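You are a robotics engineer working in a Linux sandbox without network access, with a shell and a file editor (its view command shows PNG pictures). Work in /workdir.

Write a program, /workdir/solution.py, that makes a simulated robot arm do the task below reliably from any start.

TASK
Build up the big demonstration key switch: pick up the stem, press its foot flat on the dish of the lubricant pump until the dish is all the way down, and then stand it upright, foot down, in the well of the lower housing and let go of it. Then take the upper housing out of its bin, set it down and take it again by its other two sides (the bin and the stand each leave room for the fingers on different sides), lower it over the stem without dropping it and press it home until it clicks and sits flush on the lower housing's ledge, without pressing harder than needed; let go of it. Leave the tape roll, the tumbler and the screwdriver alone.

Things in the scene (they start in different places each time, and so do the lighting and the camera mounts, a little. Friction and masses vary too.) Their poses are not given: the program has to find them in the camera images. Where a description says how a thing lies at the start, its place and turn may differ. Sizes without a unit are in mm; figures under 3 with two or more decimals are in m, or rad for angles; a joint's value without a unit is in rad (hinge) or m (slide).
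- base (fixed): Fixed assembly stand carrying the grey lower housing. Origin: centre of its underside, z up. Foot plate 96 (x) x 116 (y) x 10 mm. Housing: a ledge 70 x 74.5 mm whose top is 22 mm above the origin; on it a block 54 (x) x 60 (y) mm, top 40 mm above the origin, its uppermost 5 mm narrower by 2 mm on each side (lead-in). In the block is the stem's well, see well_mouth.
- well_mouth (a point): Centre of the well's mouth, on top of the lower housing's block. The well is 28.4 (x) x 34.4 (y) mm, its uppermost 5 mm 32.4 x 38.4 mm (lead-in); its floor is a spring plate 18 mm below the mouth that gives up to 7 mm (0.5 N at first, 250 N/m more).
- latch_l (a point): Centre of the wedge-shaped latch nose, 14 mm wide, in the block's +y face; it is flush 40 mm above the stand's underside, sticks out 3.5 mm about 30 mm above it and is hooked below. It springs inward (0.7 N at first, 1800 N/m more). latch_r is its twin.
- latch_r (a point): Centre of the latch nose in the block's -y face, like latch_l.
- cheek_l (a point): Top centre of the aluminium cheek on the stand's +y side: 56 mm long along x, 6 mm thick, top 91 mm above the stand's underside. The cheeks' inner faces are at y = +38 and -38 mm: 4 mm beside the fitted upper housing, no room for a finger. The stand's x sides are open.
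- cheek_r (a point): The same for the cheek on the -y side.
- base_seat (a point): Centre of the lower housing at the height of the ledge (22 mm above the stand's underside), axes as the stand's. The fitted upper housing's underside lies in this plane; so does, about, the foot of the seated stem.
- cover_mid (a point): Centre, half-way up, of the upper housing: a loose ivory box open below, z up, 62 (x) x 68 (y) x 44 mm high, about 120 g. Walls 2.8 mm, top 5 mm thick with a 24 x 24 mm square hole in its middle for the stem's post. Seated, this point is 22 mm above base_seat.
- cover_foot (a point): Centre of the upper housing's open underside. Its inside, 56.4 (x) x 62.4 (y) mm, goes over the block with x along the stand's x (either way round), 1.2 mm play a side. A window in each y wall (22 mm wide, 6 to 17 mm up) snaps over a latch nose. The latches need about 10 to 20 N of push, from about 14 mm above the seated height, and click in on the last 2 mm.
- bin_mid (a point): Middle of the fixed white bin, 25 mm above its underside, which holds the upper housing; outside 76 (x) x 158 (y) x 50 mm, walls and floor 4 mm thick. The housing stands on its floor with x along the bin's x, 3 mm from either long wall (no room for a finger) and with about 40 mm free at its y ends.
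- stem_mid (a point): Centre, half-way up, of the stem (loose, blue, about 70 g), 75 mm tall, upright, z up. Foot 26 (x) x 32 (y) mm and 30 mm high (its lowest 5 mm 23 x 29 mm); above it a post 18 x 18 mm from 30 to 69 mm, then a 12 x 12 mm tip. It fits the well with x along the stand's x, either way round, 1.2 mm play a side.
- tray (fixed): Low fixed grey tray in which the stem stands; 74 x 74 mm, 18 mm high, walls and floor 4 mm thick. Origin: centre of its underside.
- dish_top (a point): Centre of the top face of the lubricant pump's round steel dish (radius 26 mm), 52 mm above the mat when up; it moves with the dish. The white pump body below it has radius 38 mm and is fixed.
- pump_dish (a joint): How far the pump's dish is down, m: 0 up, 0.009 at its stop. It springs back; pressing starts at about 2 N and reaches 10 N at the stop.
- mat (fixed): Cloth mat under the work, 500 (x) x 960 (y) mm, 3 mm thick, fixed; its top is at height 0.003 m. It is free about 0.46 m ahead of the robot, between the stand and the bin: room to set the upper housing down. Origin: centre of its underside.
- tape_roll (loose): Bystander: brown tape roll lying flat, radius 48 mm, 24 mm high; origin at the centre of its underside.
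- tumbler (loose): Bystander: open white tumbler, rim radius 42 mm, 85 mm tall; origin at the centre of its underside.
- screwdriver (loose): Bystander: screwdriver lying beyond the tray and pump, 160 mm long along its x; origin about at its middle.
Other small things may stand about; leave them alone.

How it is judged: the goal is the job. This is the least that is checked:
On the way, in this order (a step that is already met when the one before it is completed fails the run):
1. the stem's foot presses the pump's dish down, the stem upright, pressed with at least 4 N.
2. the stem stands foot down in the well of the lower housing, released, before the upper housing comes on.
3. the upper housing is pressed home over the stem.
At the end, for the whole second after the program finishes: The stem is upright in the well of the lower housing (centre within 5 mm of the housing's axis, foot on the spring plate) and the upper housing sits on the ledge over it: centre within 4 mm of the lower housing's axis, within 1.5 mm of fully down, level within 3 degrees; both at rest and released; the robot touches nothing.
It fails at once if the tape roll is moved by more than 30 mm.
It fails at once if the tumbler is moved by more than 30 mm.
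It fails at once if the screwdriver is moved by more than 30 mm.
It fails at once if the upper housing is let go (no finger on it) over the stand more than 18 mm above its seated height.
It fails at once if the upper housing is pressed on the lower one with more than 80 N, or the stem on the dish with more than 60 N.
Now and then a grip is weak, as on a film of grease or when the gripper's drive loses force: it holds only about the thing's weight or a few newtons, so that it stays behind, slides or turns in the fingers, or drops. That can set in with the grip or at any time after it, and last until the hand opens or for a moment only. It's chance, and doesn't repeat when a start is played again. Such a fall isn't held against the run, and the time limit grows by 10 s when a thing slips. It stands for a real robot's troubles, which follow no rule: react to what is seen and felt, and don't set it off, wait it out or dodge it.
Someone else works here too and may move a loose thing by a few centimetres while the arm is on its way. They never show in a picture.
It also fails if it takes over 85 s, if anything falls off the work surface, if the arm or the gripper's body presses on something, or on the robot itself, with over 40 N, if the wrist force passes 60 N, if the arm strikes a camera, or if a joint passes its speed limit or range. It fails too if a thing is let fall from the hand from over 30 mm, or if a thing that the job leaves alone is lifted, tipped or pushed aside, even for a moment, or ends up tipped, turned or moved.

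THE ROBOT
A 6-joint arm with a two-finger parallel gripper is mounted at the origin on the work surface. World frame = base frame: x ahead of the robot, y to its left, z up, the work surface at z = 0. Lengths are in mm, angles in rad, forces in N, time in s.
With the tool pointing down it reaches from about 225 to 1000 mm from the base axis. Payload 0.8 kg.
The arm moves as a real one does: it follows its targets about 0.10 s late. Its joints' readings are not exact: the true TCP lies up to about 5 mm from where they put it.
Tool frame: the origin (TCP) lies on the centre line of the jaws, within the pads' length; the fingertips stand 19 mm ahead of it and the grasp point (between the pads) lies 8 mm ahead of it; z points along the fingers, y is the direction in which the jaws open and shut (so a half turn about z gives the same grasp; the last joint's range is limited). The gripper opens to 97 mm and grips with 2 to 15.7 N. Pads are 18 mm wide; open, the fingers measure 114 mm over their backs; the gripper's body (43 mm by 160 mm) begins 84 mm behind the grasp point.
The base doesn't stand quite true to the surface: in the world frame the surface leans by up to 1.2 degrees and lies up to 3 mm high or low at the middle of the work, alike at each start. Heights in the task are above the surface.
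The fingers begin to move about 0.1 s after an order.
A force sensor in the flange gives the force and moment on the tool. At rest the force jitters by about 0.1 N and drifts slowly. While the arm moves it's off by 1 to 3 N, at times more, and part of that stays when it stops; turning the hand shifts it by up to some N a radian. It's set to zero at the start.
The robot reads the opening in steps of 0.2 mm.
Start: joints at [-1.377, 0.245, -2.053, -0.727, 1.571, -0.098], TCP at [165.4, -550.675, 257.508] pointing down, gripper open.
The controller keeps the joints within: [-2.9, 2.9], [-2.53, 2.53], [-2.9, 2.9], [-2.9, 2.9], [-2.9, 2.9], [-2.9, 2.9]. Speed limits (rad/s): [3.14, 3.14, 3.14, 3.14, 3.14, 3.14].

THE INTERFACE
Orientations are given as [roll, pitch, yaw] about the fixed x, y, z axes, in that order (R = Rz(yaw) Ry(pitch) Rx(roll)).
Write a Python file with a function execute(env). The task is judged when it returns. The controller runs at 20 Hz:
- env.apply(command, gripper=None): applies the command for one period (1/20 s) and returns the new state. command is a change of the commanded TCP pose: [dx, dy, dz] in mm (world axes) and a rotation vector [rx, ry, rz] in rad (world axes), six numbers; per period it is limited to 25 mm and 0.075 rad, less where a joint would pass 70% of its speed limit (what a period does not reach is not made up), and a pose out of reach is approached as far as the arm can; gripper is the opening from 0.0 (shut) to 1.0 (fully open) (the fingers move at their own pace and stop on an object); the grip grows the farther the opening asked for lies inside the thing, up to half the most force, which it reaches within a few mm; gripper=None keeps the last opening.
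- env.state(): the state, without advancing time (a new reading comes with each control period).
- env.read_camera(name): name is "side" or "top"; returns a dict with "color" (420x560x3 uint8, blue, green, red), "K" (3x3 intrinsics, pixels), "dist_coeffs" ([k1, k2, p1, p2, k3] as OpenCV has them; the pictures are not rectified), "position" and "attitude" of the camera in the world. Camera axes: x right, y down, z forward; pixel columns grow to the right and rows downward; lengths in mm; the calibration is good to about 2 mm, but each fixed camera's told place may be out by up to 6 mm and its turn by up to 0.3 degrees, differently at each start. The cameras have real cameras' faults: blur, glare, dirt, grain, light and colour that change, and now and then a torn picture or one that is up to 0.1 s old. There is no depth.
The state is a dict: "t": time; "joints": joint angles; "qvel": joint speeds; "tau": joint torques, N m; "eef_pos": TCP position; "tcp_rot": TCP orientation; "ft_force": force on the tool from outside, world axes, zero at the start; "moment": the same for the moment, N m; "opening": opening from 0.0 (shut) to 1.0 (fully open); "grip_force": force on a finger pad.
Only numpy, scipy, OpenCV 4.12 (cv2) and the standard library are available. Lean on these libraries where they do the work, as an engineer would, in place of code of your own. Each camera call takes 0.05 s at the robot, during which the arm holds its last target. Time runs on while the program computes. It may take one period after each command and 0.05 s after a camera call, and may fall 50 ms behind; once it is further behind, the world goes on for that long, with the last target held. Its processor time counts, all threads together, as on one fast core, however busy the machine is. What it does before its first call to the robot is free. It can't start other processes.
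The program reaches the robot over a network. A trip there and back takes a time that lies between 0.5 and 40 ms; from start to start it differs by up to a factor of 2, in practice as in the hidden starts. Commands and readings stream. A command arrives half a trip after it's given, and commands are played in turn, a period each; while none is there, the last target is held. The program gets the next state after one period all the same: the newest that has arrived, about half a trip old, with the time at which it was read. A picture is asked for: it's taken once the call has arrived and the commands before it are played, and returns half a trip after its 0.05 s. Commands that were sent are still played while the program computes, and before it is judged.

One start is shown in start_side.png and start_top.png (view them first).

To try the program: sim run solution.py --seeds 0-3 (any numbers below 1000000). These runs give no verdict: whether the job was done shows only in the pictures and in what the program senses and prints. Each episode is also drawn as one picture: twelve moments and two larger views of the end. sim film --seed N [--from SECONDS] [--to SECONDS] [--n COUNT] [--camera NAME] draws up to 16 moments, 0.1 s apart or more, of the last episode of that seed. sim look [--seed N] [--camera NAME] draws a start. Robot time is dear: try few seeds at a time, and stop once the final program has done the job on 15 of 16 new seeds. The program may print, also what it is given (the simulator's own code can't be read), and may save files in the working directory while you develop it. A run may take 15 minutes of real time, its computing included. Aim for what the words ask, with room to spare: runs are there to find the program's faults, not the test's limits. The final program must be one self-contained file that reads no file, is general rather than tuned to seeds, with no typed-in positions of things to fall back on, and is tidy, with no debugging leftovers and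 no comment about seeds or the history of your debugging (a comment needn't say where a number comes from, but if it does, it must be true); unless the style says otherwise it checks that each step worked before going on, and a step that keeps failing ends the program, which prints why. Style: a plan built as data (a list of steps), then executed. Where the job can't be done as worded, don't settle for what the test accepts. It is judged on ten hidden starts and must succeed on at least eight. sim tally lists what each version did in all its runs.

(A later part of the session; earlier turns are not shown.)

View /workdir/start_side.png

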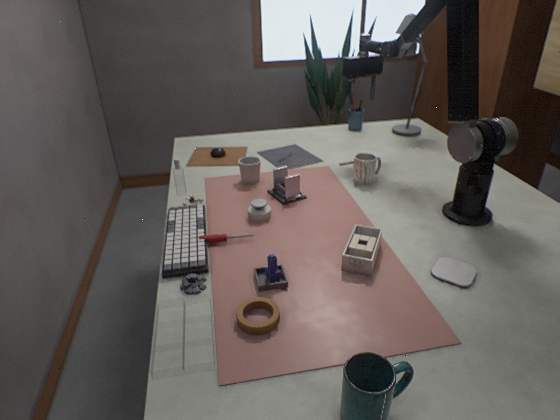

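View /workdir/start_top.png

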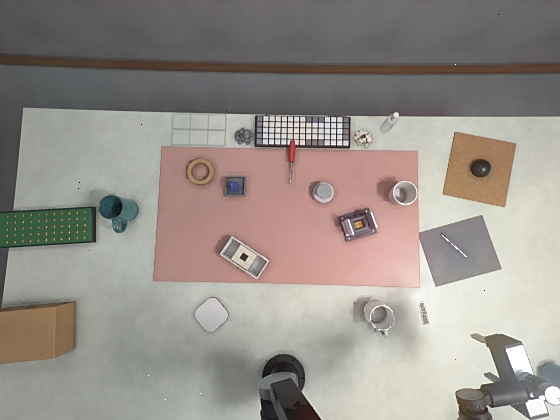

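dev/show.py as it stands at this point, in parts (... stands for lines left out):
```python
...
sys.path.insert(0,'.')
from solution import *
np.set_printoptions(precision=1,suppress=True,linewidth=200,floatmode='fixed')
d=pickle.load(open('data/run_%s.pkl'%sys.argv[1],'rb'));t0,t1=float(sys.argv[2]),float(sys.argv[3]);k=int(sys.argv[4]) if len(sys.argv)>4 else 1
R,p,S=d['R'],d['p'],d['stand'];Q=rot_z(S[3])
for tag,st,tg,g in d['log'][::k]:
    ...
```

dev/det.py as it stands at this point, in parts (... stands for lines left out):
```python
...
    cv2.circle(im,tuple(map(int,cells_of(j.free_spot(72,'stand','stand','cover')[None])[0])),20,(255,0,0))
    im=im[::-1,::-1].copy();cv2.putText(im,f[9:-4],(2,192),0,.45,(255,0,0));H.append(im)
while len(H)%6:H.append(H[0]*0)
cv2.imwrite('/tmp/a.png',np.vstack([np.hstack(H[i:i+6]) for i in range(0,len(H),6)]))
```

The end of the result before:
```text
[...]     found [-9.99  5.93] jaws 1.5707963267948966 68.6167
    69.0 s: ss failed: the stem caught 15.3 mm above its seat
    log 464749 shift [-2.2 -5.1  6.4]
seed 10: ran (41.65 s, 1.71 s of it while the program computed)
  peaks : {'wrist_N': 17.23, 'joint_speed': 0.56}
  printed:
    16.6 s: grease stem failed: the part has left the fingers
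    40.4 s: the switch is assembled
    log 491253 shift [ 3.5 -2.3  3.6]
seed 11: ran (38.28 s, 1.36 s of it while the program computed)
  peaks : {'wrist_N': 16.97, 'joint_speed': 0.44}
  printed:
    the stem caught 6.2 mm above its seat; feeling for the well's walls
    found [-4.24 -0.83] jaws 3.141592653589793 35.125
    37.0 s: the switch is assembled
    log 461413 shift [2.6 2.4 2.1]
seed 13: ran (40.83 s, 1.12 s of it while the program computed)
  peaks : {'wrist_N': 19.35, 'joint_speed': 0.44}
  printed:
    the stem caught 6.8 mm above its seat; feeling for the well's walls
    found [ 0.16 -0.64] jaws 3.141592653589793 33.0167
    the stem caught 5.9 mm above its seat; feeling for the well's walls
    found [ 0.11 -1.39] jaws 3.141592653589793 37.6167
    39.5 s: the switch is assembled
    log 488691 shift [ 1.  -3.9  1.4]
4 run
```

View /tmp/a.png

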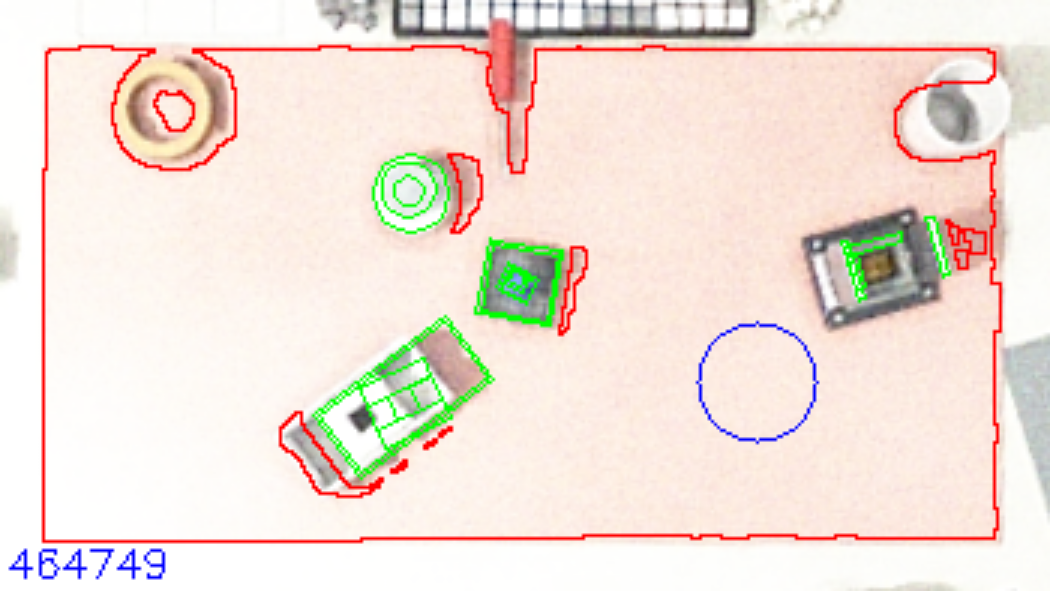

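```bash
cd /workdir; python3 dev/show.py 464749 27.5 34 1|cut -c1-130; python3 dev/show.py 488691 27.9 38.5 2|cut -c1-130; python3 - <<'E'
import sys;sys.argv=['x','none']
exec(open('dev/det.py').read().split('rows=[]')[0])
R=[]
for k in('464749','474779','492798','468128'):
    d=pickle.load(open('data/run_%s.pkl'%k,'rb'));j=Job(Env(d));j.survey();V=[j.view('top'),j.view('side')]
    print(search(V,[("bin", 0), ("cover", FLOOR)], 48, HALF_TURN,ON_MAT))
    R.append(np.hstack([((tints_of(v,z)+[.9,0,1])/[1.4,1,2]*255)[::-1,::-1,i] for v,z in zip(V,(48,0)) for i in (0,1)]))
cv2.imwrite('/tmp/a.png',cv2.resize(np.vstack(R).astype(np.uint8),None,fx=1.3,fy=1.3))
E
```

View /tmp/a.png

```text
27.53 ss/seat_stem/lower/creep [ 1.8  1.5 67.6] e [-0.1 -0.1  1.5] F [-0.1 -0.4 -0.5] M [ 0 -1  0] 18.0 7.8
27.58 ss/seat_stem/lower/creep [ 1.8  1.5 66.7] e [-0.1 -0.1  1.5] F [-0.3 -0.3 -0.6] M [ 0 -1  0] 18.0 7.8
27.63 ss/seat_stem/lower/creep [ 1.8  1.5 65.8] e [-0.1 -0.1  1.5] F [-0.3 -0.3 -0.5] M [ 0 -1  0] 18.0 7.8
27.68 ss/seat_stem/lower/creep [ 1.8  1.5 64.9] e [-0.1 -0.1  1.5] F [ 0.1  0.1 -1.1] M [-1 -1  0] 18.0 7.8
27.73 ss/seat_stem/lower/creep [ 1.8  1.5 64.1] e [-0.1 -0.1  1.5] F [-0.1 -0.0 -0.9] M [-1  0 -1] 18.0 7.8
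27.78 ss/seat_stem/lower/creep [ 1.8  1.5 63.2] e [-0.1 -0.1  1.5] F [-0.1 -0.0 -1.4] M [-1  0  0] 18.0 7.8
27.83 ss/seat_stem/lower/creep [ 1.9  1.1 62.7] e [-0.0 -0.5  1.9] F [-2.7 -1.2  3.1] M [-3 44  3] 18.0 7.9
27.88 ss/seat_stem/lower/creep [ 1.9  0.7 62.4] e [-0.0 -0.9  2.5] F [-3.2 -1.3  4.2] M [-14  56   3] 18.0 7.9
27.93 ss/seat_stem/lower/creep [ 1.9  0.4 62.1] e [ 0.0 -1.2 -1.3] F [-3.6 -2.5  5.5] M [-32  61   4] 18.0 7.9
27.98 cw/centre_in_well/follow [ 1.9  0.4 62.0] e [-0.0 -1.0 -1.7] F [-2.6 -1.8  5.0] M [-20  40   2] 18.0 7.8
28.03 cw/centre_in_well/follow [ 1.8  0.4 62.0] e [-0.1 -0.8 -2.0] F [-2.1 -1.6  4.7] M [-21  29   1] 18.0 7.8
28.08 cw/centre_in_well/follow [ 1.8  0.4 62.0] e [-0.1 -0.5 -2.4] F [-1.6 -2.4  5.3] M [-33   9   1] 18.0 7.8
28.13 cw/centre_in_well/follow [ 1.7  0.5 61.9] e [-0.2 -0.2 -2.8] F [-0.9 -2.6  6.1] M [-34  -4   1] 18.0 7.9
28.18 cw/centre_in_well/follow [ 1.7  0.5 61.9] e [-0.3  0.1 -3.1] F [ 0.0 -2.7  6.6] M [-41 -20   0] 18.0 7.9
28.23 cw/centre_in_well/settle [ 1.6  0.5 61.9] e [-0.3  0.1 -3.1] F [ 0.9 -3.4  6.7] M [-48 -35  -1] 18.0 7.9
28.28 cw/centre_in_well/settle [ 1.6  0.5 61.9] e [-0.3  0.1 -3.2] F [ 0.9 -3.3  7.0] M [-52 -39  -1] 18.0 7.9
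28.33 cw/centre_in_well/settle [ 1.6  0.5 61.9] e [-0.3  0.1 -3.2] F [ 1.4 -3.4  6.9] M [-54 -40  -1] 18.0 7.9
28.38 cw/centre_in_well/settle [ 1.6  0.5 61.9] e [-0.3  0.1 -3.1] F [ 1.4 -3.5  7.2] M [-54 -41  -1] 18.0 7.9
28.43 cw/centre_in_well/settle [ 1.6  0.5 61.9] e [-0.3  0.1 -3.1] F [ 1.3 -3.3  7.1] M [-56 -41  -1] 18.0 7.9
28.48 cw/centre_in_well/settle [ 1.6  0.5 61.9] e [-0.3  0.1 -3.1] F [ 1.1 -3.5  7.3] M [-55 -41  -1] 18.0 7.9
28.53 cw/centre_in_well/settle [ 1.6  0.5 61.9] e [-0.3  0.1 -3.1] F [ 1.0 -3.6  7.2] M [-55 -42  -1] 18.0 7.9
28.58 cw/centre_in_well/settle [ 1.6  0.5 61.9] e [-0.3  0.1 -3.1] F [ 1.4 -3.4  7.0] M [-55 -41  -1] 18.0 7.9
28.63 cw/centre_in_well/settle [ 1.6  0.5 61.9] e [-0.3  0.1 -3.1] F [ 1.4 -3.4  7.1] M [-55 -42  -1] 18.0 7.9
28.68 cw/centre_in_well/settle [ 1.6  0.5 61.9] e [-0.3  0.1 -3.1] F [ 1.3 -3.4  7.1] M [-55 -41  -1] 18.0 7.9
28.73 cw/centre_in_well/settle [ 1.6  0.5 61.9] e [-0.3  0.1 -3.1] F [ 1.2 -3.7  7.2] M [-55 -41  -1] 18.0 7.9
28.78 cw/centre_in_well/settle [ 1.6  0.5 61.9] e [-0.3  0.1 -3.2] F [ 1.4 -3.3  7.4] M [-55 -41  -1] 18.0 7.9
28.83 cw/centre_in_well/settle [ 1.6  0.5 61.9] e [-0.3  0.1 -3.1] F [ 1.3 -3.4  7.1] M [-55 -41  -2] 18.0 7.9
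28.88 cw/centre_in_well/settle [ 1.6  0.5 61.9] e [-0.3  0.1 -3.2] F [ 1.3 -3.6  7.1] M [-55 -41  -1] 18.0 7.9
28.93 cw/centre_in_well/settle [ 1.6  0.5 61.9] e [-0.3  0.1 -3.2] F [ 1.1 -3.6  7.2] M [-55 -41  -1] 18.0 7.9
28.98 cw/centre_in_well/settle [ 1.6  0.5 61.9] e [-0.3  0.1 -3.1] F [ 1.0 -3.5  7.0] M [-56 -42  -1] 18.0 7.9
29.03 cw/centre_in_well/settle [ 1.6  0.5 61.9] e [-0.3  0.1 -3.2] F [ 1.4 -3.7  7.4] M [-55 -41  -2] 18.0 7.9
29.08 cw/centre_in_well/settle [ 1.6  0.5 61.9] e [-0.3  0.1 -3.2] F [ 1.2 -3.5  7.2] M [-55 -41  -1] 18.0 7.9
29.13 cw/centre_in_well/settle [ 1.6  0.5 61.9] e [-0.3  0.1 -3.1] F [ 1.5 -3.5  7.1] M [-55 -41  -1] 18.0 7.9
29.18 cw/centre_in_well/settle [ 1.6  0.5 61.9] e [-0.3  0.1 -3.2] F [ 1.1 -3.5  7.2] M [-56 -41  -1] 18.0 7.9
29.23 cw/centre_in_well/settle [ 1.6  0.5 61.9] e [-0.3  0.1 -3.1] F [ 1.2 -3.5  7.1] M [-55 -42  -1] 18.0 7.9
29.28 cw/centre_in_well/settle [ 1.6  0.5 61.9] e [-0.3  0.1 -3.2] F [ 1.3 -3.3  6.9] M [-56 -41  -1] 18.0 7.9
29.33 cw/centre_in_well/settle [ 1.6  0.5 61.9] e [-0.3  0.1 -3.1] F [ 1.1 -3.7  7.0] M [-55 -41  -1] 18.0 7.9
29.38 cw/centre_in_well/settle [ 1.6  0.5 61.9] e [-0.3  0.1 -3.1] F [ 1.2 -3.5  7.3] M [-55 -41  -2] 18.0 7.9
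29.43 m/cw/centre_in_well/tare [ 1.6  0.5 61.9] e [-0.3  0.1 -3.2] F [ 1.0 -3.5  7.2] M [-55 -41  -1] 18.0 7.9
29.48 m/cw/centre_in_well/tare [ 1.6  0.5 61.9] e [-0.3  0.1 -3.1] F [ 1.1 -3.5  7.1] M [-56 -41  -1] 18.0 7.9
29.53 m/cw/centre_in_well/tare [ 1.6  0.5 61.9] e [-0.3  0.1 -3.1] F [ 1.3 -3.3  7.3] M [-55 -41  -1] 18.0 7.9
29.58 m/cw/centre_in_well/tare [ 1.6  0.5 61.9] e [-0.3  0.1 -3.1] F [ 1.1 -3.6  7.2] M [-55 -41  -1] 18.0 7.9
29.63 /cw/centre_in_well/creep [ 1.6  0.5 61.9] e [-0.7  0.1 -3.1] F [ 1.3 -3.4  7.4] M [-55 -41  -1] 18.0 7.9
29.68 /cw/centre_in_well/creep [ 1.6  0.5 61.9] e [-1.1  0.1 -3.2] F [ 1.3 -3.6  7.2] M [-56 -42  -1] 18.0 7.9
29.73 /cw/centre_in_well/creep [ 1.6  0.5 61.9] e [-1.5  0.1 -3.2] F [ 0.7 -2.9  6.5] M [-49 -37  -1] 18.0 7.9
29.78 /cw/centre_in_well/creep [ 1.6  0.5 61.9] e [-1.9  0.1 -3.2] F [ 0.8 -2.7  5.9] M [-44 -33   0] 18.0 7.9
29.83 /cw/centre_in_well/creep [ 1.6  0.4 61.9] e [-2.3  0.0 -3.1] F [ 0.5 -2.6  5.6] M [-41 -31   0] 18.0 7.9
29.88 /cw/centre_in_well/creep [ 1.6  0.4 61.9] e [-2.7  0.0 -3.1] F [ 0.5 -2.5  4.9] M [-38 -27   0] 18.0 7.9
29.93 /cw/centre_in_well/creep [ 1.7  0.4 61.9] e [ 1.0  0.0 -3.1] F [ 0.3 -2.5  5.2] M [-37 -27   0] 18.0 7.9
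29.98 cw/centre_in_well/follow [ 1.6  0.4 61.9] e [ 1.3 -0.0 -3.2] F [ 0.9 -1.5  4.7] M [-30 -34   0] 18.0 7.9
30.03 cw/centre_in_well/follow [ 1.5  0.3 61.9] e [ 1.5 -0.1 -3.2] F [ 1.6 -0.8  4.0] M [-11 -38  -1] 18.0 7.8
30.08 cw/centre_in_well/follow [ 1.2  0.1 61.8] e [ 1.6 -0.3 -3.3] F [ 1.1 -0.7  3.2] M [ -5 -31  -1] 18.0 7.8
30.13 cw/centre_in_well/follow [ 0.9  0.1 61.8] e [ 1.6 -0.3 -3.3] F [ 0.5 -0.8  2.3] M [ -9 -27  -1] 18.0 7.8
30.18 cw/centre_in_well/follow [ 0.3  0.3 61.9] e [ 1.4 -0.1 -3.2] F [ 1.6 -1.8  1.0] M [-37 -23   0] 18.0 7.8
30.23 cw/centre_in_well/settle [-0.5  0.5 62.0] e [ 0.6  0.1 -3.0] F [ 1.1 -1.6  0.0] M [-35 -15   0] 18.0 7.8
30.28 cw/centre_in_well/settle [-0.8  0.9 62.2] e [ 0.2  0.5 -2.9] F [ 3.3 -1.2 -1.8] M [-28 -63   3] 18.0 7.9
30.33 cw/centre_in_well/settle [-0.9  1.1 62.5] e [ 0.1  0.7 -2.6] F [ 3.5 -1.4 -2.6] M [-30 -70   3] 18.0 7.9
30.38 cw/centre_in_well/settle [-1.0  1.1 62.9] e [ 0.1  0.7 -2.1] F [ 2.5 -1.3 -2.0] M [-27 -52   3] 18.0 7.8
30.43 cw/centre_in_well/settle [-1.2  1.1 63.2] e [-0.2  0.7 -1.8] F [-0.2 -1.3 -0.6] M [-20  -6   1] 18.0 7.8
30.48 cw/centre_in_well/settle [-1.5  1.1 63.5] e [-0.4  0.7 -1.6] F [-0.5 -0.9 -1.6] M [-19  -3   1] 18.0 7.8
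30.53 cw/centre_in_well/settle [-1.7  1.1 63.7] e [-0.6  0.7 -1.4] F [-0.4 -1.0 -1.0] M [-14  -2   1] 18.0 7.8
30.58 cw/centre_in_well/settle [-1.7  1.1 63.9] e [-0.7  0.7 -1.2] F [-0.1 -1.0 -1.3] M [-12  -1   0] 18.0 7.8
30.63 cw/centre_in_well/settle [-1.8  1.1 64.0] e [-0.7  0.7 -1.0] F [ 0.2 -0.9 -1.4] M [-10   0   0] 18.0 7.8
30.68 cw/centre_in_well/settle [-1.8  1.1 64.1] e [-0.7  0.7 -0.9] F [ 0.0 -0.7 -1.2] M [-9  0  0] 18.0 7.8
30.73 cw/centre_in_well/settle [-1.8  1.1 64.2] e [-0.7  0.7 -0.9] F [-0.1 -0.5 -0.9] M [-8 -1  0] 18.0 7.8
30.78 cw/centre_in_well/settle [-1.8  1.1 64.2] e [-0.7  0.7 -0.8] F [-0.2 -0.5 -1.0] M [-7  0  0] 18.0 7.8
30.83 cw/centre_in_well/settle [-1.8  1.1 64.3] e [-0.7  0.7 -0.8] F [-0.1 -0.6 -1.1] M [-7  0  0] 18.0 7.8
30.88 cw/centre_in_well/settle [-1.8  1.1 64.3] e [-0.7  0.7 -0.8] F [-0.1 -0.5 -0.8] M [-7 -1  0] 18.0 7.8
30.93 cw/centre_in_well/settle [-1.8  1.1 64.3] e [-0.7  0.7 -0.7] F [-0.1 -0.4 -0.7] M [-6 -1  0] 18.0 7.8
30.98 cw/centre_in_well/settle [-1.8  1.1 64.3] e [-0.7  0.7 -0.7] F [ 0.1 -0.5 -1.2] M [-7  0  0] 18.0 7.8
31.03 cw/centre_in_well/settle [-1.8  1.1 64.3] e [-0.7  0.7 -0.7] F [-0.1 -0.3 -1.4] M [-7 -1  0] 18.0 7.8
31.08 cw/centre_in_well/settle [-1.8  1.1 64.4] e [-0.7  0.7 -0.7] F [-0.0 -0.3 -0.7] M [-7  0  0] 18.0 7.8
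31.13 cw/centre_in_well/settle [-1.8  1.1 64.3] e [-0.7  0.7 -0.7] F [-0.1 -0.4 -1.1] M [-6 -1  0] 18.0 7.8
31.18 cw/centre_in_well/settle [-1.8  1.1 64.4] e [-0.7  0.7 -0.7] F [-0.1 -0.2 -1.0] M [-7  0  0] 18.0 7.8
31.23 cw/centre_in_well/settle [-1.8  1.1 64.3] e [-0.7  0.7 -0.7] F [-0.1 -0.3 -1.1] M [-7  0  1] 18.0 7.8
31.28 cw/centre_in_well/settle [-1.8  1.1 64.4] e [-0.7  0.7 -0.7] F [ 0.1 -0.2 -1.1] M [-6  0  0] 18.0 7.8
31.33 cw/centre_in_well/settle [-1.8  1.1 64.4] e [-0.7  0.7 -0.7] F [ 0.2 -0.4 -1.0] M [-6 -1  0] 18.0 7.8
31.38 cw/centre_in_well/settle [-1.8  1.1 64.4] e [-0.7  0.7 -0.7] F [-0.1 -0.3 -1.0] M [-7 -1  0] 18.0 7.8
31.43 m/cw/centre_in_well/tare [-1.8  1.1 64.4] e [-0.7  0.7 -0.7] F [-0.1 -0.2 -0.8] M [-6  0  0] 18.0 7.8
31.48 m/cw/centre_in_well/tare [-1.8  1.1 64.4] e [-0.7  0.7 -0.7] F [-0.4 -0.2 -1.0] M [-6  0  0] 18.0 7.8
31.53 m/cw/centre_in_well/tare [-1.8  1.1 64.3] e [-0.7  0.7 -0.7] F [ 0.0 -0.1 -0.9] M [-7  0  0] 18.0 7.8
31.58 m/cw/centre_in_well/tare [-1.8  1.1 64.4] e [-0.7  0.7 -0.7] F [-0.3 -0.4 -1.2] M [-6  0  0] 18.0 7.8
31.63 /cw/centre_in_well/creep [-1.8  1.1 64.4] e [-0.7  1.1 -0.7] F [-0.1 -0.2 -0.9] M [-7 -1  0] 18.0 7.8
31.68 /cw/centre_in_well/creep [-1.8  1.1 64.4] e [-0.7  1.5 -0.7] F [-0.2 -0.5 -0.9] M [-6  0  1] 18.0 7.8
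31.73 /cw/centre_in_well/creep [-1.8  1.1 64.3] e [-0.7  1.9 -0.7] F [ 0.0 -0.3 -0.7] M [-12  -5   1] 18.0 7.8
31.78 /cw/centre_in_well/creep [-2.0  1.0 64.2] e [-1.0  2.2 -0.8] F [ 0.2 -0.3 -1.2] M [ -2 -13   0] 18.0 7.8
31.83 /cw/centre_in_well/creep [-2.1  1.0 64.3] e [-1.0  2.5 -0.8] F [ 1.0 -0.0 -1.0] M [  7 -35   1] 18.0 7.9
31.88 /cw/centre_in_well/creep [-2.1  1.0 64.2] e [-1.1 -1.0 -0.8] F [ 1.8  0.1 -1.0] M [  8 -41   1] 18.0 7.9
31.93 cw/centre_in_well/follow [-2.1  1.0 64.3] e [-1.1 -1.3 -1.6] F [ 1.6 -0.2 -1.9] M [  2 -45   2] 18.0 7.9
31.98 cw/centre_in_well/follow [-2.1  0.8 64.9] e [-1.0 -1.8 -1.8] F [ 1.5 -0.4 -1.8] M [  0 -27   1] 18.0 7.8
32.03 cw/centre_in_well/follow [-2.0  0.6 65.9] e [-1.0 -2.4 -1.5] F [ 0.3 -0.2 -1.8] M [-3  0 -1] 18.0 7.8
32.08 cw/centre_in_well/follow [-2.1  0.6 67.0] e [-1.0 -2.7 -1.3] F [ 0.0 -0.6 -1.8] M [-2  0 -1] 18.0 7.8
32.13 cw/centre_in_well/follow [-2.2  0.8 67.9] e [-1.1 -2.8 -1.1] F [ 1.1 -0.1 -1.8] M [-1 -9  0] 18.0 7.8
32.18 cw/centre_in_well/settle [-2.4  1.1 68.7] e [-1.4 -2.6 -0.3] F [-0.2  0.7 -1.5] M [-1  0  1] 18.0 7.8
32.23 cw/centre_in_well/settle [-2.6  1.3 69.3] e [-1.5 -2.4  0.2] F [-0.5 -0.1 -1.4] M [-2  0  0] 18.0 7.8
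32.28 cw/centre_in_well/settle [-2.7  1.4 69.5] e [-1.6 -2.3  0.4] F [-0.0 -0.2 -1.5] M [-2  1  0] 18.0 7.8
32.33 cw/centre_in_well/settle [-2.8  1.5 69.4] e [-1.7 -2.2  0.4] F [-0.4  0.1 -1.8] M [-2  0  0] 18.0 7.8
32.38 cw/centre_in_well/settle [-2.7  1.7 69.4] e [-1.7 -2.0  0.3] F [-0.2 -0.2 -1.4] M [-2  0  0] 18.0 7.8
32.43 cw/centre_in_well/settle [-2.4  2.1 69.3] e [-1.4 -1.6  0.3] F [-0.2 -0.2 -1.0] M [-1  0  0] 18.0 7.8
32.48 cw/centre_in_well/settle [-2.1  2.4 69.3] e [-1.1 -1.3  0.2] F [-0.1 -0.3 -1.2] M [-1  0  0] 18.0 7.8
32.53 cw/centre_in_well/settle [-1.8  2.7 69.3] e [-0.8 -0.9  0.2] F [-0.6  0.4 -1.1] M [-1 -1  1] 18.0 7.8
32.58 cw/centre_in_well/settle [-1.6  3.0 69.3] e [-0.5 -0.7  0.2] F [-0.6  0.0 -1.1] M [-1  0  0] 18.0 7.8
32.63 cw/centre_in_well/settle [-1.4  3.2 69.2] e [-0.4 -0.5  0.2] F [-0.8 -0.2 -1.1] M [-4  0  0] 18.0 7.8
32.68 ss/seat_stem/lower/creep [-1.3  3.2 69.3] e [-0.3 -0.4  1.1] F [-0.7 -0.9 -1.0] M [-15   1   2] 18.0 7.8
32.73 ss/seat_stem/lower/creep [-1.3  3.2 69.3] e [-0.3 -0.4  1.9] F [-0.7 -1.1 -1.0] M [-17   4   2] 18.0 7.8
32.78 ss/seat_stem/lower/creep [-1.3  3.3 69.3] e [-0.2 -0.4  2.8] F [-1.1 -1.3 -1.1] M [-20   5   3] 18.0 7.8
32.83 ss/seat_stem/lower/creep [-1.2  3.2 69.3] e [-0.2 -0.4  3.7] F [-0.4 -0.9 -1.6] M [-12   3   2] 18.0 7.8
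32.88 ss/seat_stem/lower/creep [-0.9  3.1 69.5] e [ 0.2 -0.5  4.7] F [-0.1 -0.8 -1.1] M [-1  0  0] 18.0 7.8
32.93 ss/seat_stem/lower/creep [-0.7  3.2 69.6] e [ 0.3 -0.5  5.6] F [-0.5 -0.6 -1.4] M [0 0 0] 18.0 7.8
32.98 ss/seat_stem/lower/creep [-0.6  3.1 69.1] e [ 0.5 -0.6  5.9] F [-0.3 -0.4 -0.3] M [-1 -1  0] 18.0 7.8
33.03 ss/seat_stem/lower/creep [-0.6  3.2 67.8] e [ 0.5 -0.5  5.5] F [ 0.4  0.0 -0.7] M [ 0 -1  0] 18.0 7.8
33.08 ss/seat_stem/lower/creep [-0.4  2.6 66.9] e [ 0.6 -1.1  5.5] F [-1.8 -2.1  5.5] M [-19  33   2] 18.0 7.9
33.13 ss/seat_stem/lower/creep [-0.4  2.2 66.3] e [ 0.7 -1.4 -1.6] F [-1.7 -3.5  6.8] M [-48  22   1] 18.0 7.9
33.18 cw/centre_in_well/follow [-0.4  2.3 66.3] e [ 0.5 -1.1 -1.9] F [-0.6 -4.1  6.2] M [-61   1   0] 18.0 7.9
33.23 cw/centre_in_well/follow [-0.5  2.8 66.1] e [ 0.3 -0.3 -2.3] F [ 1.8 -4.1  5.8] M [-61 -43  -2] 18.0 7.9
33.28 cw/centre_in_well/follow [-0.7  3.1 66.0] e [-0.0  0.2 -2.7] F [ 2.3 -4.0  6.2] M [-60 -58  -2] 18.0 7.9
33.33 cw/centre_in_well/follow [-0.7  3.1 66.0] e [-0.2  0.6 -2.9] F [ 2.2 -3.6  5.6] M [-64 -59  -2] 18.0 7.9
33.38 cw/centre_in_well/follow [-0.7  3.1 66.0] e [-0.3  0.8 -3.2] F [ 2.2 -3.4  4.7] M [-61 -58  -2] 18.0 7.9
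33.43 cw/centre_in_well/settle [-0.7  3.1 66.0] e [-0.3  0.8 -3.2] F [ 1.8 -3.7  4.5] M [-59 -56  -2] 18.0 7.9
33.48 cw/centre_in_well/settle [-0.7  3.0 66.1] e [-0.3  0.8 -3.2] F [ 1.9 -3.6  4.3] M [-59 -56  -1] 18.0 7.9
33.53 cw/centre_in_well/settle [-0.7  3.1 66.0] e [-0.3  0.8 -3.2] F [ 2.1 -3.5  4.4] M [-60 -57  -1] 18.0 7.9
33.58 cw/centre_in_well/settle [-0.7  3.1 66.0] e [-0.3  0.8 -3.2] F [ 2.1 -3.7  4.4] M [-60 -56  -2] 18.0 7.9
33.63 cw/centre_in_well/settle [-0.7  3.1 66.0] e [-0.3  0.8 -3.2] F [ 2.3 -3.6  4.4] M [-61 -58  -2] 18.0 7.9
33.68 cw/centre_in_well/settle [-0.7  3.1 66.0] e [-0.3  0.8 -3.2] F [ 2.2 -3.7  4.4] M [-61 -57  -1] 18.0 7.9
33.73 cw/centre_in_well/settle [-0.7  3.1 66.0] e [-0.3  0.8 -3.2] F [ 2.1 -3.5  4.3] M [-60 -57  -2] 18.0 7.9
33.78 cw/centre_in_well/settle [-0.7  3.0 66.0] e [-0.3  0.8 -3.2] F [ 2.0 -3.7  4.3] M [-60 -58  -2] 18.0 7.9
33.83 cw/centre_in_well/settle [-0.7  3.1 66.0] e [-0.3  0.8 -3.2] F [ 2.3 -3.7  4.2] M [-60 -57  -2] 18.0 7.9
33.88 cw/centre_in_well/settle [-0.7  3.1 66.1] e [-0.3  0.8 -3.2] F [ 2.2 -3.7  4.5] M [-60 -57  -2] 18.0 7.9
33.93 cw/centre_in_well/settle [-0.7  3.1 66.0] e [-0.3  0.8 -3.2] F [ 2.2 -3.6  4.4] M [-60 -57  -2] 18.0 7.9
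33.98 cw/centre_in_well/settle [-0.7  3.1 66.0] e [-0.3  0.8 -3.2] F [ 2.1 -3.3  4.3] M [-60 -58  -2] 18.0 7.9
27.97 ss/seat_stem/lower/creep [ 2.4  1.3 61.9] e [ 0.5 -0.4 -1.1] F [-2.4  4.1 10.2] M [23 73 -3] 18.0 7.8
28.07 cw/centre_in_well/follow [ 2.5  1.3 61.9] e [ 0.3 -0.3 -1.9] F [-2.1  3.8  9.3] M [15 60 -4] 18.0 7.8
28.17 cw/centre_in_well/follow [ 2.3  1.4 61.7] e [-0.0 -0.0 -2.8] F [ 0.0  2.6 10.1] M [-2  6 -3] 18.0 7.9
28.27 cw/centre_in_well/settle [ 2.1  1.5 61.6] e [-0.4  0.2 -3.3] F [ 0.8  1.7 11.0] M [-12  -8  -4] 18.0 7.8
28.37 cw/centre_in_well/settle [ 2.0  1.5 61.5] e [-0.4  0.2 -3.4] F [ 1.5  1.5 11.0] M [-17 -20  -4] 18.2 7.9
28.47 cw/centre_in_well/settle [ 2.0  1.5 61.5] e [-0.5  0.2 -3.4] F [ 1.2  1.3 10.9] M [-17 -18  -4] 18.2 7.9
28.57 cw/centre_in_well/settle [ 2.0  1.5 61.5] e [-0.5  0.2 -3.4] F [ 1.3  1.2 11.2] M [-17 -17  -4] 18.2 7.9
28.67 cw/centre_in_well/settle [ 2.0  1.5 61.5] e [-0.5  0.2 -3.4] F [ 1.3  1.3 11.2] M [-17 -18  -4] 18.2 7.9
28.77 cw/centre_in_well/settle [ 2.0  1.5 61.5] e [-0.5  0.2 -3.4] F [ 1.1  1.1 11.1] M [-17 -18  -3] 18.2 7.9
28.87 cw/centre_in_well/settle [ 2.0  1.5 61.5] e [-0.5  0.2 -3.4] F [ 1.3  1.4 10.9] M [-17 -18  -4] 18.2 7.9
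28.97 cw/centre_in_well/settle [ 2.0  1.5 61.5] e [-0.5  0.2 -3.4] F [ 1.4  1.3 10.9] M [-18 -18  -4] 18.2 7.9
29.07 cw/centre_in_well/settle [ 2.0  1.5 61.5] e [-0.5  0.2 -3.4] F [ 1.3  1.2 11.3] M [-17 -18  -4] 18.2 7.9
29.17 cw/centre_in_well/settle [ 2.0  1.5 61.5] e [-0.5  0.2 -3.4] F [ 1.4  1.3 11.2] M [-17 -18  -3] 18.2 7.9
29.27 cw/centre_in_well/settle [ 2.0  1.5 61.5] e [-0.5  0.2 -3.4] F [ 1.4  1.2 11.0] M [-17 -18  -4] 18.2 7.9
29.37 cw/centre_in_well/settle [ 2.0  1.5 61.5] e [-0.5  0.2 -3.4] F [ 1.5  1.2 11.1] M [-18 -18  -4] 18.2 7.9
29.47 m/cw/centre_in_well/tare [ 2.0  1.5 61.5] e [-0.5  0.2 -3.4] F [ 1.2  1.4 11.2] M [-17 -18  -3] 18.2 7.9
29.57 m/cw/centre_in_well/tare [ 2.0  1.5 61.5] e [-0.5  0.2 -3.4] F [ 1.5  1.4 11.0] M [-18 -19  -3] 18.2 7.9
29.67 /cw/centre_in_well/creep [ 2.0  1.5 61.5] e [-0.9  0.2 -3.4] F [ 1.4  1.6 11.1] M [-18 -18  -4] 18.2 7.9
29.77 /cw/centre_in_well/creep [ 1.9  1.5 61.4] e [-1.8  0.2 -3.5] F [ 1.9  1.3 11.1] M [-23 -29  -4] 18.2 7.9
29.87 /cw/centre_in_well/creep [ 2.1  1.5 61.4] e [-2.4  0.2 -3.4] F [ 1.0  2.0 11.2] M [-3 -5 -4] 18.2 7.8
29.97 cw/centre_in_well/follow [ 2.1  1.5 61.5] e [ 1.4  0.2 -3.4] F [1.8 2.5 7.7] M [ -4 -27  -4] 18.0 7.9
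30.07 cw/centre_in_well/follow [ 1.7  1.5 61.5] e [ 1.6  0.2 -3.3] F [2.3 2.1 3.4] M [  0 -33  -3] 18.0 7.8
30.17 cw/centre_in_well/follow [-0.2  1.9 61.5] e [ 0.5  0.6 -3.4] F [ 1.1  2.4 -0.2] M [ 1 -7 -4] 18.0 7.8
30.27 cw/centre_in_well/settle [-1.4  2.1 62.1] e [-0.8  0.8 -2.7] F [ 1.4  2.6 -0.5] M [ 1 -1 -4] 18.0 7.8
30.37 cw/centre_in_well/settle [-1.2  1.8 63.3] e [-0.6  0.5 -1.6] F [ 1.5  2.5 -0.3] M [ 1 -3 -4] 18.0 7.8
30.47 cw/centre_in_well/settle [-1.1  1.7 63.9] e [-0.5  0.4 -0.9] F [ 1.3  2.3 -0.6] M [ 0 -1 -4] 18.0 7.8
30.57 cw/centre_in_well/settle [-1.1  1.6 64.3] e [-0.5  0.4 -0.6] F [ 1.3  2.6 -0.4] M [ 0 -1 -4] 18.0 7.8
30.67 cw/centre_in_well/settle [-1.1  1.6 64.5] e [-0.4  0.3 -0.4] F [ 1.1  2.5 -0.4] M [ 0 -2 -4] 18.0 7.8
30.77 cw/centre_in_well/settle [-1.1  1.6 64.6] e [-0.4  0.3 -0.3] F [ 1.2  2.3 -0.4] M [ 0 -1 -4] 18.0 7.8
30.87 cw/centre_in_well/settle [-1.1  1.6 64.6] e [-0.4  0.3 -0.3] F [ 1.3  2.7 -0.5] M [ 0 -1 -3] 18.0 7.8
30.97 cw/centre_in_well/settle [-1.1  1.6 64.6] e [-0.4  0.3 -0.3] F [ 1.1  2.3 -0.5] M [ 0 -1 -4] 18.0 7.8
31.07 cw/centre_in_well/settle [-1.1  1.5 64.6] e [-0.5  0.2 -0.3] F [ 1.6  2.3 -0.2] M [ 1 -2 -4] 18.0 7.8
31.17 cw/centre_in_well/settle [-1.1  1.5 64.6] e [-0.5  0.2 -0.3] F [ 1.2  2.5 -0.1] M [ 1 -2 -4] 18.0 7.8
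31.27 cw/centre_in_well/settle [-1.1  1.5 64.6] e [-0.5  0.2 -0.3] F [ 1.4  2.4 -0.3] M [ 1 -1 -4] 18.0 7.8
31.37 cw/centre_in_well/settle [-1.1  1.5 64.6] e [-0.5  0.2 -0.3] F [ 1.4  2.3 -0.4] M [ 2 -2 -4] 18.0 7.8
31.47 m/cw/centre_in_well/tare [-1.1  1.4 64.6] e [-0.5  0.1 -0.3] F [ 1.2  2.1 -0.2] M [ 1 -1 -3] 18.0 7.8
31.57 m/cw/centre_in_well/tare [-1.1  1.4 64.6] e [-0.5  0.1 -0.3] F [ 1.1  2.4 -0.3] M [ 1 -1 -4] 18.0 7.8
31.67 /cw/centre_in_well/creep [-1.1  1.4 64.6] e [-0.5  0.9 -0.3] F [ 1.4  2.3 -0.2] M [ 2 -1 -4] 18.0 7.8
31.77 /cw/centre_in_well/creep [-1.4  0.9 64.6] e [-0.8  1.1 -0.3] F [ 1.9  2.6 -0.5] M [ 1 -1 -4] 18.0 7.8
31.87 /cw/centre_in_well/creep [-1.8  0.2 64.5] e [-1.1  1.2 -0.4] F [ 1.0  2.2 -0.2] M [ 2 -2 -4] 18.0 7.8
31.97 /cw/centre_in_well/creep [-2.1 -0.5 64.4] e [-1.4  1.3 -0.4] F [1.6 2.8 0.3] M [ 3 -1 -5] 18.0 7.8
32.07 /cw/centre_in_well/creep [-2.0 -1.3 64.6] e [-1.4  1.3 -0.3] F [ 1.2  2.6 -0.2] M [ 3 -1 -4] 18.0 7.8
32.17 /cw/centre_in_well/creep [-1.2 -2.4 65.1] e [-0.6  0.9  0.3] F [ 1.4  2.8 -0.6] M [ 1 -2 -3] 18.0 7.8
32.27 /cw/centre_in_well/creep [-0.8 -3.2 65.4] e [-0.2  0.9  0.5] F [1.7 4.2 0.3] M [30 -3 -6] 18.0 7.8
32.37 cw/centre_in_well/follow [-0.8 -3.3 65.4] e [-0.2 -1.5 -0.2] F [1.3 4.4 0.1] M [37 -1 -6] 18.0 7.8
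32.47 cw/centre_in_well/follow [-1.0 -3.3 65.3] e [-0.4 -2.2 -2.0] F [ 1.9  3.4 -0.5] M [19 -7 -5] 18.0 7.8
32.57 cw/centre_in_well/follow [-1.4 -3.2 66.3] e [-0.7 -2.8 -2.6] F [1.5 3.1 0.5] M [ 1 -1 -4] 18.0 7.8
32.67 cw/centre_in_well/settle [-1.3 -3.2 68.2] e [-0.6 -2.8 -0.7] F [ 1.0  2.2 -0.1] M [-1 -1 -3] 18.0 7.8
32.77 cw/centre_in_well/settle [-1.0 -2.6 68.9] e [-0.3 -2.2 -0.0] F [ 1.0  2.4 -0.3] M [ 1 -1 -3] 18.0 7.8
32.87 cw/centre_in_well/settle [-0.7 -1.9 68.9] e [-0.1 -1.4  0.0] F [1.5 3.0 0.1] M [ 2 -1 -5] 18.0 7.8
32.97 cw/centre_in_well/settle [-0.5 -1.3 68.9] e [ 0.1 -0.9  0.0] F [0.8 2.5 0.1] M [ 2 -2 -3] 18.0 7.8
33.07 ss/seat_stem/lower/creep [-0.4 -0.9 68.9] e [ 0.2 -0.5  0.9] F [1.2 2.6 0.2] M [ 2 -2 -3] 18.0 7.8
33.17 ss/seat_stem/lower/creep [-0.3 -0.7 68.9] e [ 0.3 -0.3  2.6] F [ 1.3  3.1 -0.3] M [ 2 -1 -4] 18.0 7.8
33.27 ss/seat_stem/lower/creep [ 0.6 -1.1 69.6] e [ 1.2 -0.6  5.1] F [ 0.8  2.5 -0.3] M [ 1 -1 -3] 18.0 7.8
33.37 ss/seat_stem/lower/creep [ 1.2 -1.3 68.8] e [ 1.9 -0.9  6.0] F [ 1.2  2.1 -0.6] M [ 1 -1 -2] 18.0 7.8
33.47 ss/seat_stem/lower/creep [ 1.2 -1.3 65.9] e [ 1.9 -0.9  4.9] F [ 0.4  2.8 -0.0] M [ 2 -1 -2] 18.0 7.8
33.57 ss/seat_stem/lower/creep [ 1.2 -1.3 63.2] e [ 1.8 -0.9  3.8] F [ 1.2  2.8 -0.1] M [ 1 -1 -3] 18.0 7.8
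33.67 ss/seat_stem/lower/creep [ 1.6 -1.6 61.3] e [ 2.3 -1.1  3.7] F [-2.0  3.9  8.9] M [22 71 -3] 18.0 7.9
33.77 cw/centre_in_well/follow [ 2.0 -1.8 61.0] e [ 2.1 -1.1 -1.6] F [-1.3  3.5  9.4] M [ 7 34 -3] 18.0 7.8
33.87 cw/centre_in_well/follow [ 1.3 -1.5 60.7] e [ 0.4 -0.2 -2.6] F [3.5 2.1 7.4] M [-17 -60  -3] 18.2 7.9
33.97 cw/centre_in_well/follow [ 1.0 -1.3 60.6] e [-1.0  0.5 -3.4] F [2.6 2.4 8.2] M [-11 -47  -3] 18.2 7.9
34.07 cw/centre_in_well/settle [ 1.2 -1.4 60.6] e [-0.8  0.5 -3.4] F [1.9 2.7 8.2] M [  0 -21  -3] 18.2 7.8
34.17 cw/centre_in_well/settle [ 1.2 -1.4 60.6] e [-0.8  0.5 -3.4] F [1.8 2.8 8.5] M [  0 -23  -3] 18.2 7.9
34.27 cw/centre_in_well/settle [ 1.2 -1.4 60.6] e [-0.8  0.5 -3.4] F [1.7 2.8 8.5] M [  0 -22  -3] 18.2 7.8
34.37 cw/centre_in_well/settle [ 1.2 -1.4 60.6] e [-0.8  0.5 -3.4] F [1.5 2.8 8.5] M [  0 -22  -3] 18.2 7.8
34.47 cw/centre_in_well/settle [ 1.2 -1.4 60.6] e [-0.8  0.5 -3.4] F [1.3 2.9 8.4] M [  0 -23  -2] 18.2 7.8
34.57 cw/centre_in_well/settle [ 1.2 -1.4 60.6] e [-0.8  0.5 -3.4] F [1.4 2.8 8.4] M [ -1 -22  -3] 18.2 7.8
34.67 cw/centre_in_well/settle [ 1.2 -1.4 60.6] e [-0.8  0.5 -3.4] F [1.6 3.1 8.3] M [ -1 -22  -2] 18.2 7.9
34.77 cw/centre_in_well/settle [ 1.2 -1.4 60.6] e [-0.8  0.5 -3.4] F [1.3 2.8 8.3] M [  0 -22  -3] 18.2 7.8
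34.87 cw/centre_in_well/settle [ 1.2 -1.4 60.6] e [-0.8  0.5 -3.4] F [1.4 2.6 8.4] M [ -1 -22  -2] 18.2 7.9
34.97 cw/centre_in_well/settle [ 1.2 -1.4 60.6] e [-0.8  0.5 -3.4] F [1.3 2.9 8.3] M [ -1 -22  -2] 18.2 7.8
35.07 cw/centre_in_well/settle [ 1.2 -1.4 60.6] e [-0.8  0.5 -3.4] F [1.6 2.8 8.5] M [ -1 -22  -2] 18.2 7.8
35.17 cw/centre_in_well/settle [ 1.2 -1.4 60.6] e [-0.8  0.5 -3.4] F [1.4 2.9 8.5] M [  0 -23  -3] 18.2 7.9
35.27 m/cw/centre_in_well/tare [ 1.2 -1.4 60.6] e [-0.8  0.5 -3.4] F [1.4 2.9 8.4] M [  0 -22  -2] 18.2 7.8
35.37 m/cw/centre_in_well/tare [ 1.2 -1.4 60.6] e [-0.8  0.5 -3.4] F [1.6 2.9 8.4] M [ -1 -22  -2] 18.2 7.8
35.47 /cw/centre_in_well/creep [ 1.2 -1.4 60.6] e [-1.6  0.5 -3.4] F [1.5 2.9 8.5] M [  0 -23  -2] 18.2 7.8
35.57 /cw/centre_in_well/creep [ 1.5 -1.5 60.7] e [ 1.2  0.4 -3.3] F [0.9 4.2 8.4] M [18 -6  0] 18.2 7.8
35.67 cw/centre_in_well/follow [ 1.4 -1.5 60.8] e [ 1.8  0.4 -3.2] F [1.8 3.5 3.1] M [  6 -26  -3] 18.0 7.8
35.77 cw/centre_in_well/follow [ 0.7 -1.2 60.9] e [ 1.7  0.7 -3.1] F [1.3 2.7 0.3] M [ 2 -2 -3] 18.0 7.8
35.87 cw/centre_in_well/settle [-0.7 -0.5 61.4] e [ 0.7  1.3 -2.6] F [0.7 2.6 0.1] M [ 1 -1 -4] 18.0 7.8
35.97 cw/centre_in_well/settle [-1.0 -0.4 62.5] e [ 0.4  1.5 -1.5] F [ 1.6  1.8 -0.9] M [ 1 -2 -5] 18.0 7.8
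36.07 cw/centre_in_well/settle [-0.8 -0.5 63.3] e [ 0.6  1.4 -0.7] F [ 1.5  2.1 -0.8] M [ 0 -1 -4] 18.0 7.8
36.17 cw/centre_in_well/settle [-0.8 -0.5 63.7] e [ 0.6  1.4 -0.3] F [ 1.3  2.6 -0.3] M [ 0 -1 -4] 18.0 7.8
36.27 cw/centre_in_well/settle [-0.9 -0.7 63.9] e [ 0.5  1.1 -0.1] F [ 1.3  2.6 -0.5] M [ 0 -2 -5] 18.0 7.8
36.37 cw/centre_in_well/settle [-1.1 -1.3 64.0] e [0.3 0.6 0.0] F [ 1.5  2.9 -1.0] M [-1 -1 -5] 18.0 7.8
36.47 m/cw/centre_in_well/tare [-1.2 -1.7 64.0] e [0.2 0.2 0.0] F [ 2.1  2.6 -0.9] M [-1 -2 -5] 18.0 7.8
36.57 m/cw/centre_in_well/tare [-1.3 -1.9 64.1] e [ 0.1 -0.1  0.1] F [ 1.6  2.9 -1.0] M [-2 -2 -5] 18.0 7.8
36.67 /cw/centre_in_well/creep [-1.3 -2.0 64.1] e [0.1 0.2 0.1] F [ 1.5  2.8 -0.8] M [-1 -1 -4] 18.0 7.8
36.77 /cw/centre_in_well/creep [-1.6 -2.3 64.0] e [-0.2  0.7 -0.0] F [ 1.3  2.7 -0.6] M [ 1 -1 -4] 18.0 7.8
36.87 /cw/centre_in_well/creep [-1.9 -2.9 63.9] e [-0.5  0.8 -0.1] F [ 0.9  3.1 -0.5] M [ 0 -2 -4] 18.0 7.8
36.97 /cw/centre_in_well/creep [-2.0 -3.2 63.9] e [-0.7 -1.1 -0.1] F [ 1.4  3.9 -0.4] M [23 -8 -4] 18.0 7.8
37.07 cw/centre_in_well/follow [-2.1 -3.2 63.9] e [-0.7 -1.8 -1.7] F [ 0.8  3.6 -0.8] M [20 -5 -4] 18.0 7.8
37.17 cw/centre_in_well/follow [-2.2 -3.2 65.2] e [-0.8 -2.4 -2.0] F [ 1.3  3.0 -0.3] M [10 -2 -3] 18.0 7.8
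37.27 cw/centre_in_well/settle [-2.2 -3.2 67.2] e [-0.9 -2.8 -0.9] F [ 0.5  2.5 -0.7] M [-2 -1 -3] 18.0 7.8
37.37 cw/centre_in_well/settle [-2.0 -2.6 68.3] e [-0.6 -2.2  0.3] F [ 0.6  2.7 -0.3] M [ 1 -2 -2] 18.0 7.8
37.47 cw/centre_in_well/settle [-1.8 -1.9 68.3] e [-0.4 -1.5  0.3] F [ 1.1  2.9 -0.7] M [ 1 -1 -3] 18.0 7.8
37.57 cw/centre_in_well/settle [-1.5 -1.2 68.3] e [-0.2 -0.8  0.3] F [ 0.6  2.7 -0.3] M [ 1 -1 -2] 18.0 7.8
37.67 ss/seat_stem/lower/creep [-1.4 -0.8 68.3] e [-0.0 -0.4  1.1] F [ 0.8  2.6 -0.3] M [ 1 -2 -2] 18.0 7.8
37.77 ss/seat_stem/lower/creep [-1.3 -0.6 68.3] e [ 0.1 -0.2  2.9] F [ 0.7  2.5 -0.6] M [ 0 -1 -2] 18.0 7.8
37.87 ss/seat_stem/lower/creep [-0.4 -0.9 68.9] e [ 1.0 -0.5  5.2] F [0.4 2.2 0.3] M [ 0 -2 -1] 18.0 7.8
37.97 ss/seat_stem/lower/creep [ 0.0 -1.0 67.3] e [ 1.4 -0.6  5.3] F [ 0.5  3.1 -0.0] M [ 1 -1 -2] 18.0 7.8
38.07 ss/seat_stem/lower/creep [-0.6 -0.7 64.0] e [ 0.8 -0.3  3.9] F [ 0.2  2.2 -0.2] M [ 2 -1 -3] 18.0 7.8
38.17 ss/seat_stem/lower/creep [-1.2 -0.4 61.1] e [ 0.2 -0.0  2.7] F [ 1.3  2.7 -0.8] M [ 1 -1 -3] 18.0 7.8
38.27 ss/seat_stem/lower/creep [-1.3 -0.4 58.8] e [0.1 0.0 2.1] F [ 1.6  2.8 -0.7] M [ 0 -3 -4] 18.0 7.8
38.37 ss/seat_stem/lower/creep [-1.2 -0.4 56.9] e [0.1 0.0 1.9] F [ 1.2  2.9 -0.5] M [ 1 -5 -4] 18.0 7.8
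38.47 ss/seat_stem/lower/creep [-1.2 -0.4 55.1] e [0.2 0.0 0.9] F [1.4 2.3 0.1] M [ 2 -8 -5] 18.0 7.8
0.65(0.19) 0.48(0.29) 0.71(0.29) 0.85(0.54) 0.67 [ 170. -411.] [(np.float32(0.54664814), array([ 167. , -459. ,    0. ,    2.9])), (np.float32(0.47874928), array([-109. ,  114. ,    0. ,    0.6])), (np.float32(0.39194852), array([104. ,  66. ,   0. ,   0.2])), (np.float32(0.3831327), array([  20. , -336. ,    0. ,    0.4])), (np.float32(0.37301674), array([ 89. , 126. ,   0. ,   0.2]))]
0.67(0.49) 0.50(0.45) 0.75(0.27) 0.80(0.55) 0.49 [  80. -414.] [(np.float32(0.50016594), array([-151. ,  156. ,    0. ,    0.4])), (np.float32(0.36694312), array([  -1., -186.,    0.,    1.])), (np.float32(0.36452472), array([-130. ,  117. ,    0. ,    0.4])), (np.float32(0.36415532), array([ -28. , -162. ,    0. ,    0.8])), (np.float32(0.33740842), array([-103. , -327. ,    0. ,    0.4]))]
0.77(0.49) 0.88(0.58) 0.84(0.38) 0.89(0.61) 0.78 [  95. -399.] [(np.float32(0.8807347), array([ -79. , -309. ,    0. ,    2.7])), (np.float32(0.6934659), array([ -94. , -342. ,    0. ,    2.7])), (np.float32(0.59702957), array([ -67. , -276. ,    0. ,    2.7])), (np.float32(0.50902295), array([-46. , 198. ,   0. ,   0.4])), (np.float32(0.42907935), array([-58. , 231. ,   0. ,   0.4]))]
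0.55(0.50) 0.81(0.42) 0.69(0.19) 0.88(0.52) 0.36 [  23. -393.] [(np.float32(0.810874), array([ 29. , 366. ,   0. ,   0.2])), (np.float32(0.47603068), array([ 38. , 330. ,   0. ,   0.2])), (np.float32(0.3477456), array([ 143. , -174. ,    0. ,    0.6])), (np.float32(0.33908677), array([ 146. , -129. ,    0. ,    2.5])), (np.float32(0.32415015), array([  29., -366.,    0.,    0.]))]
```

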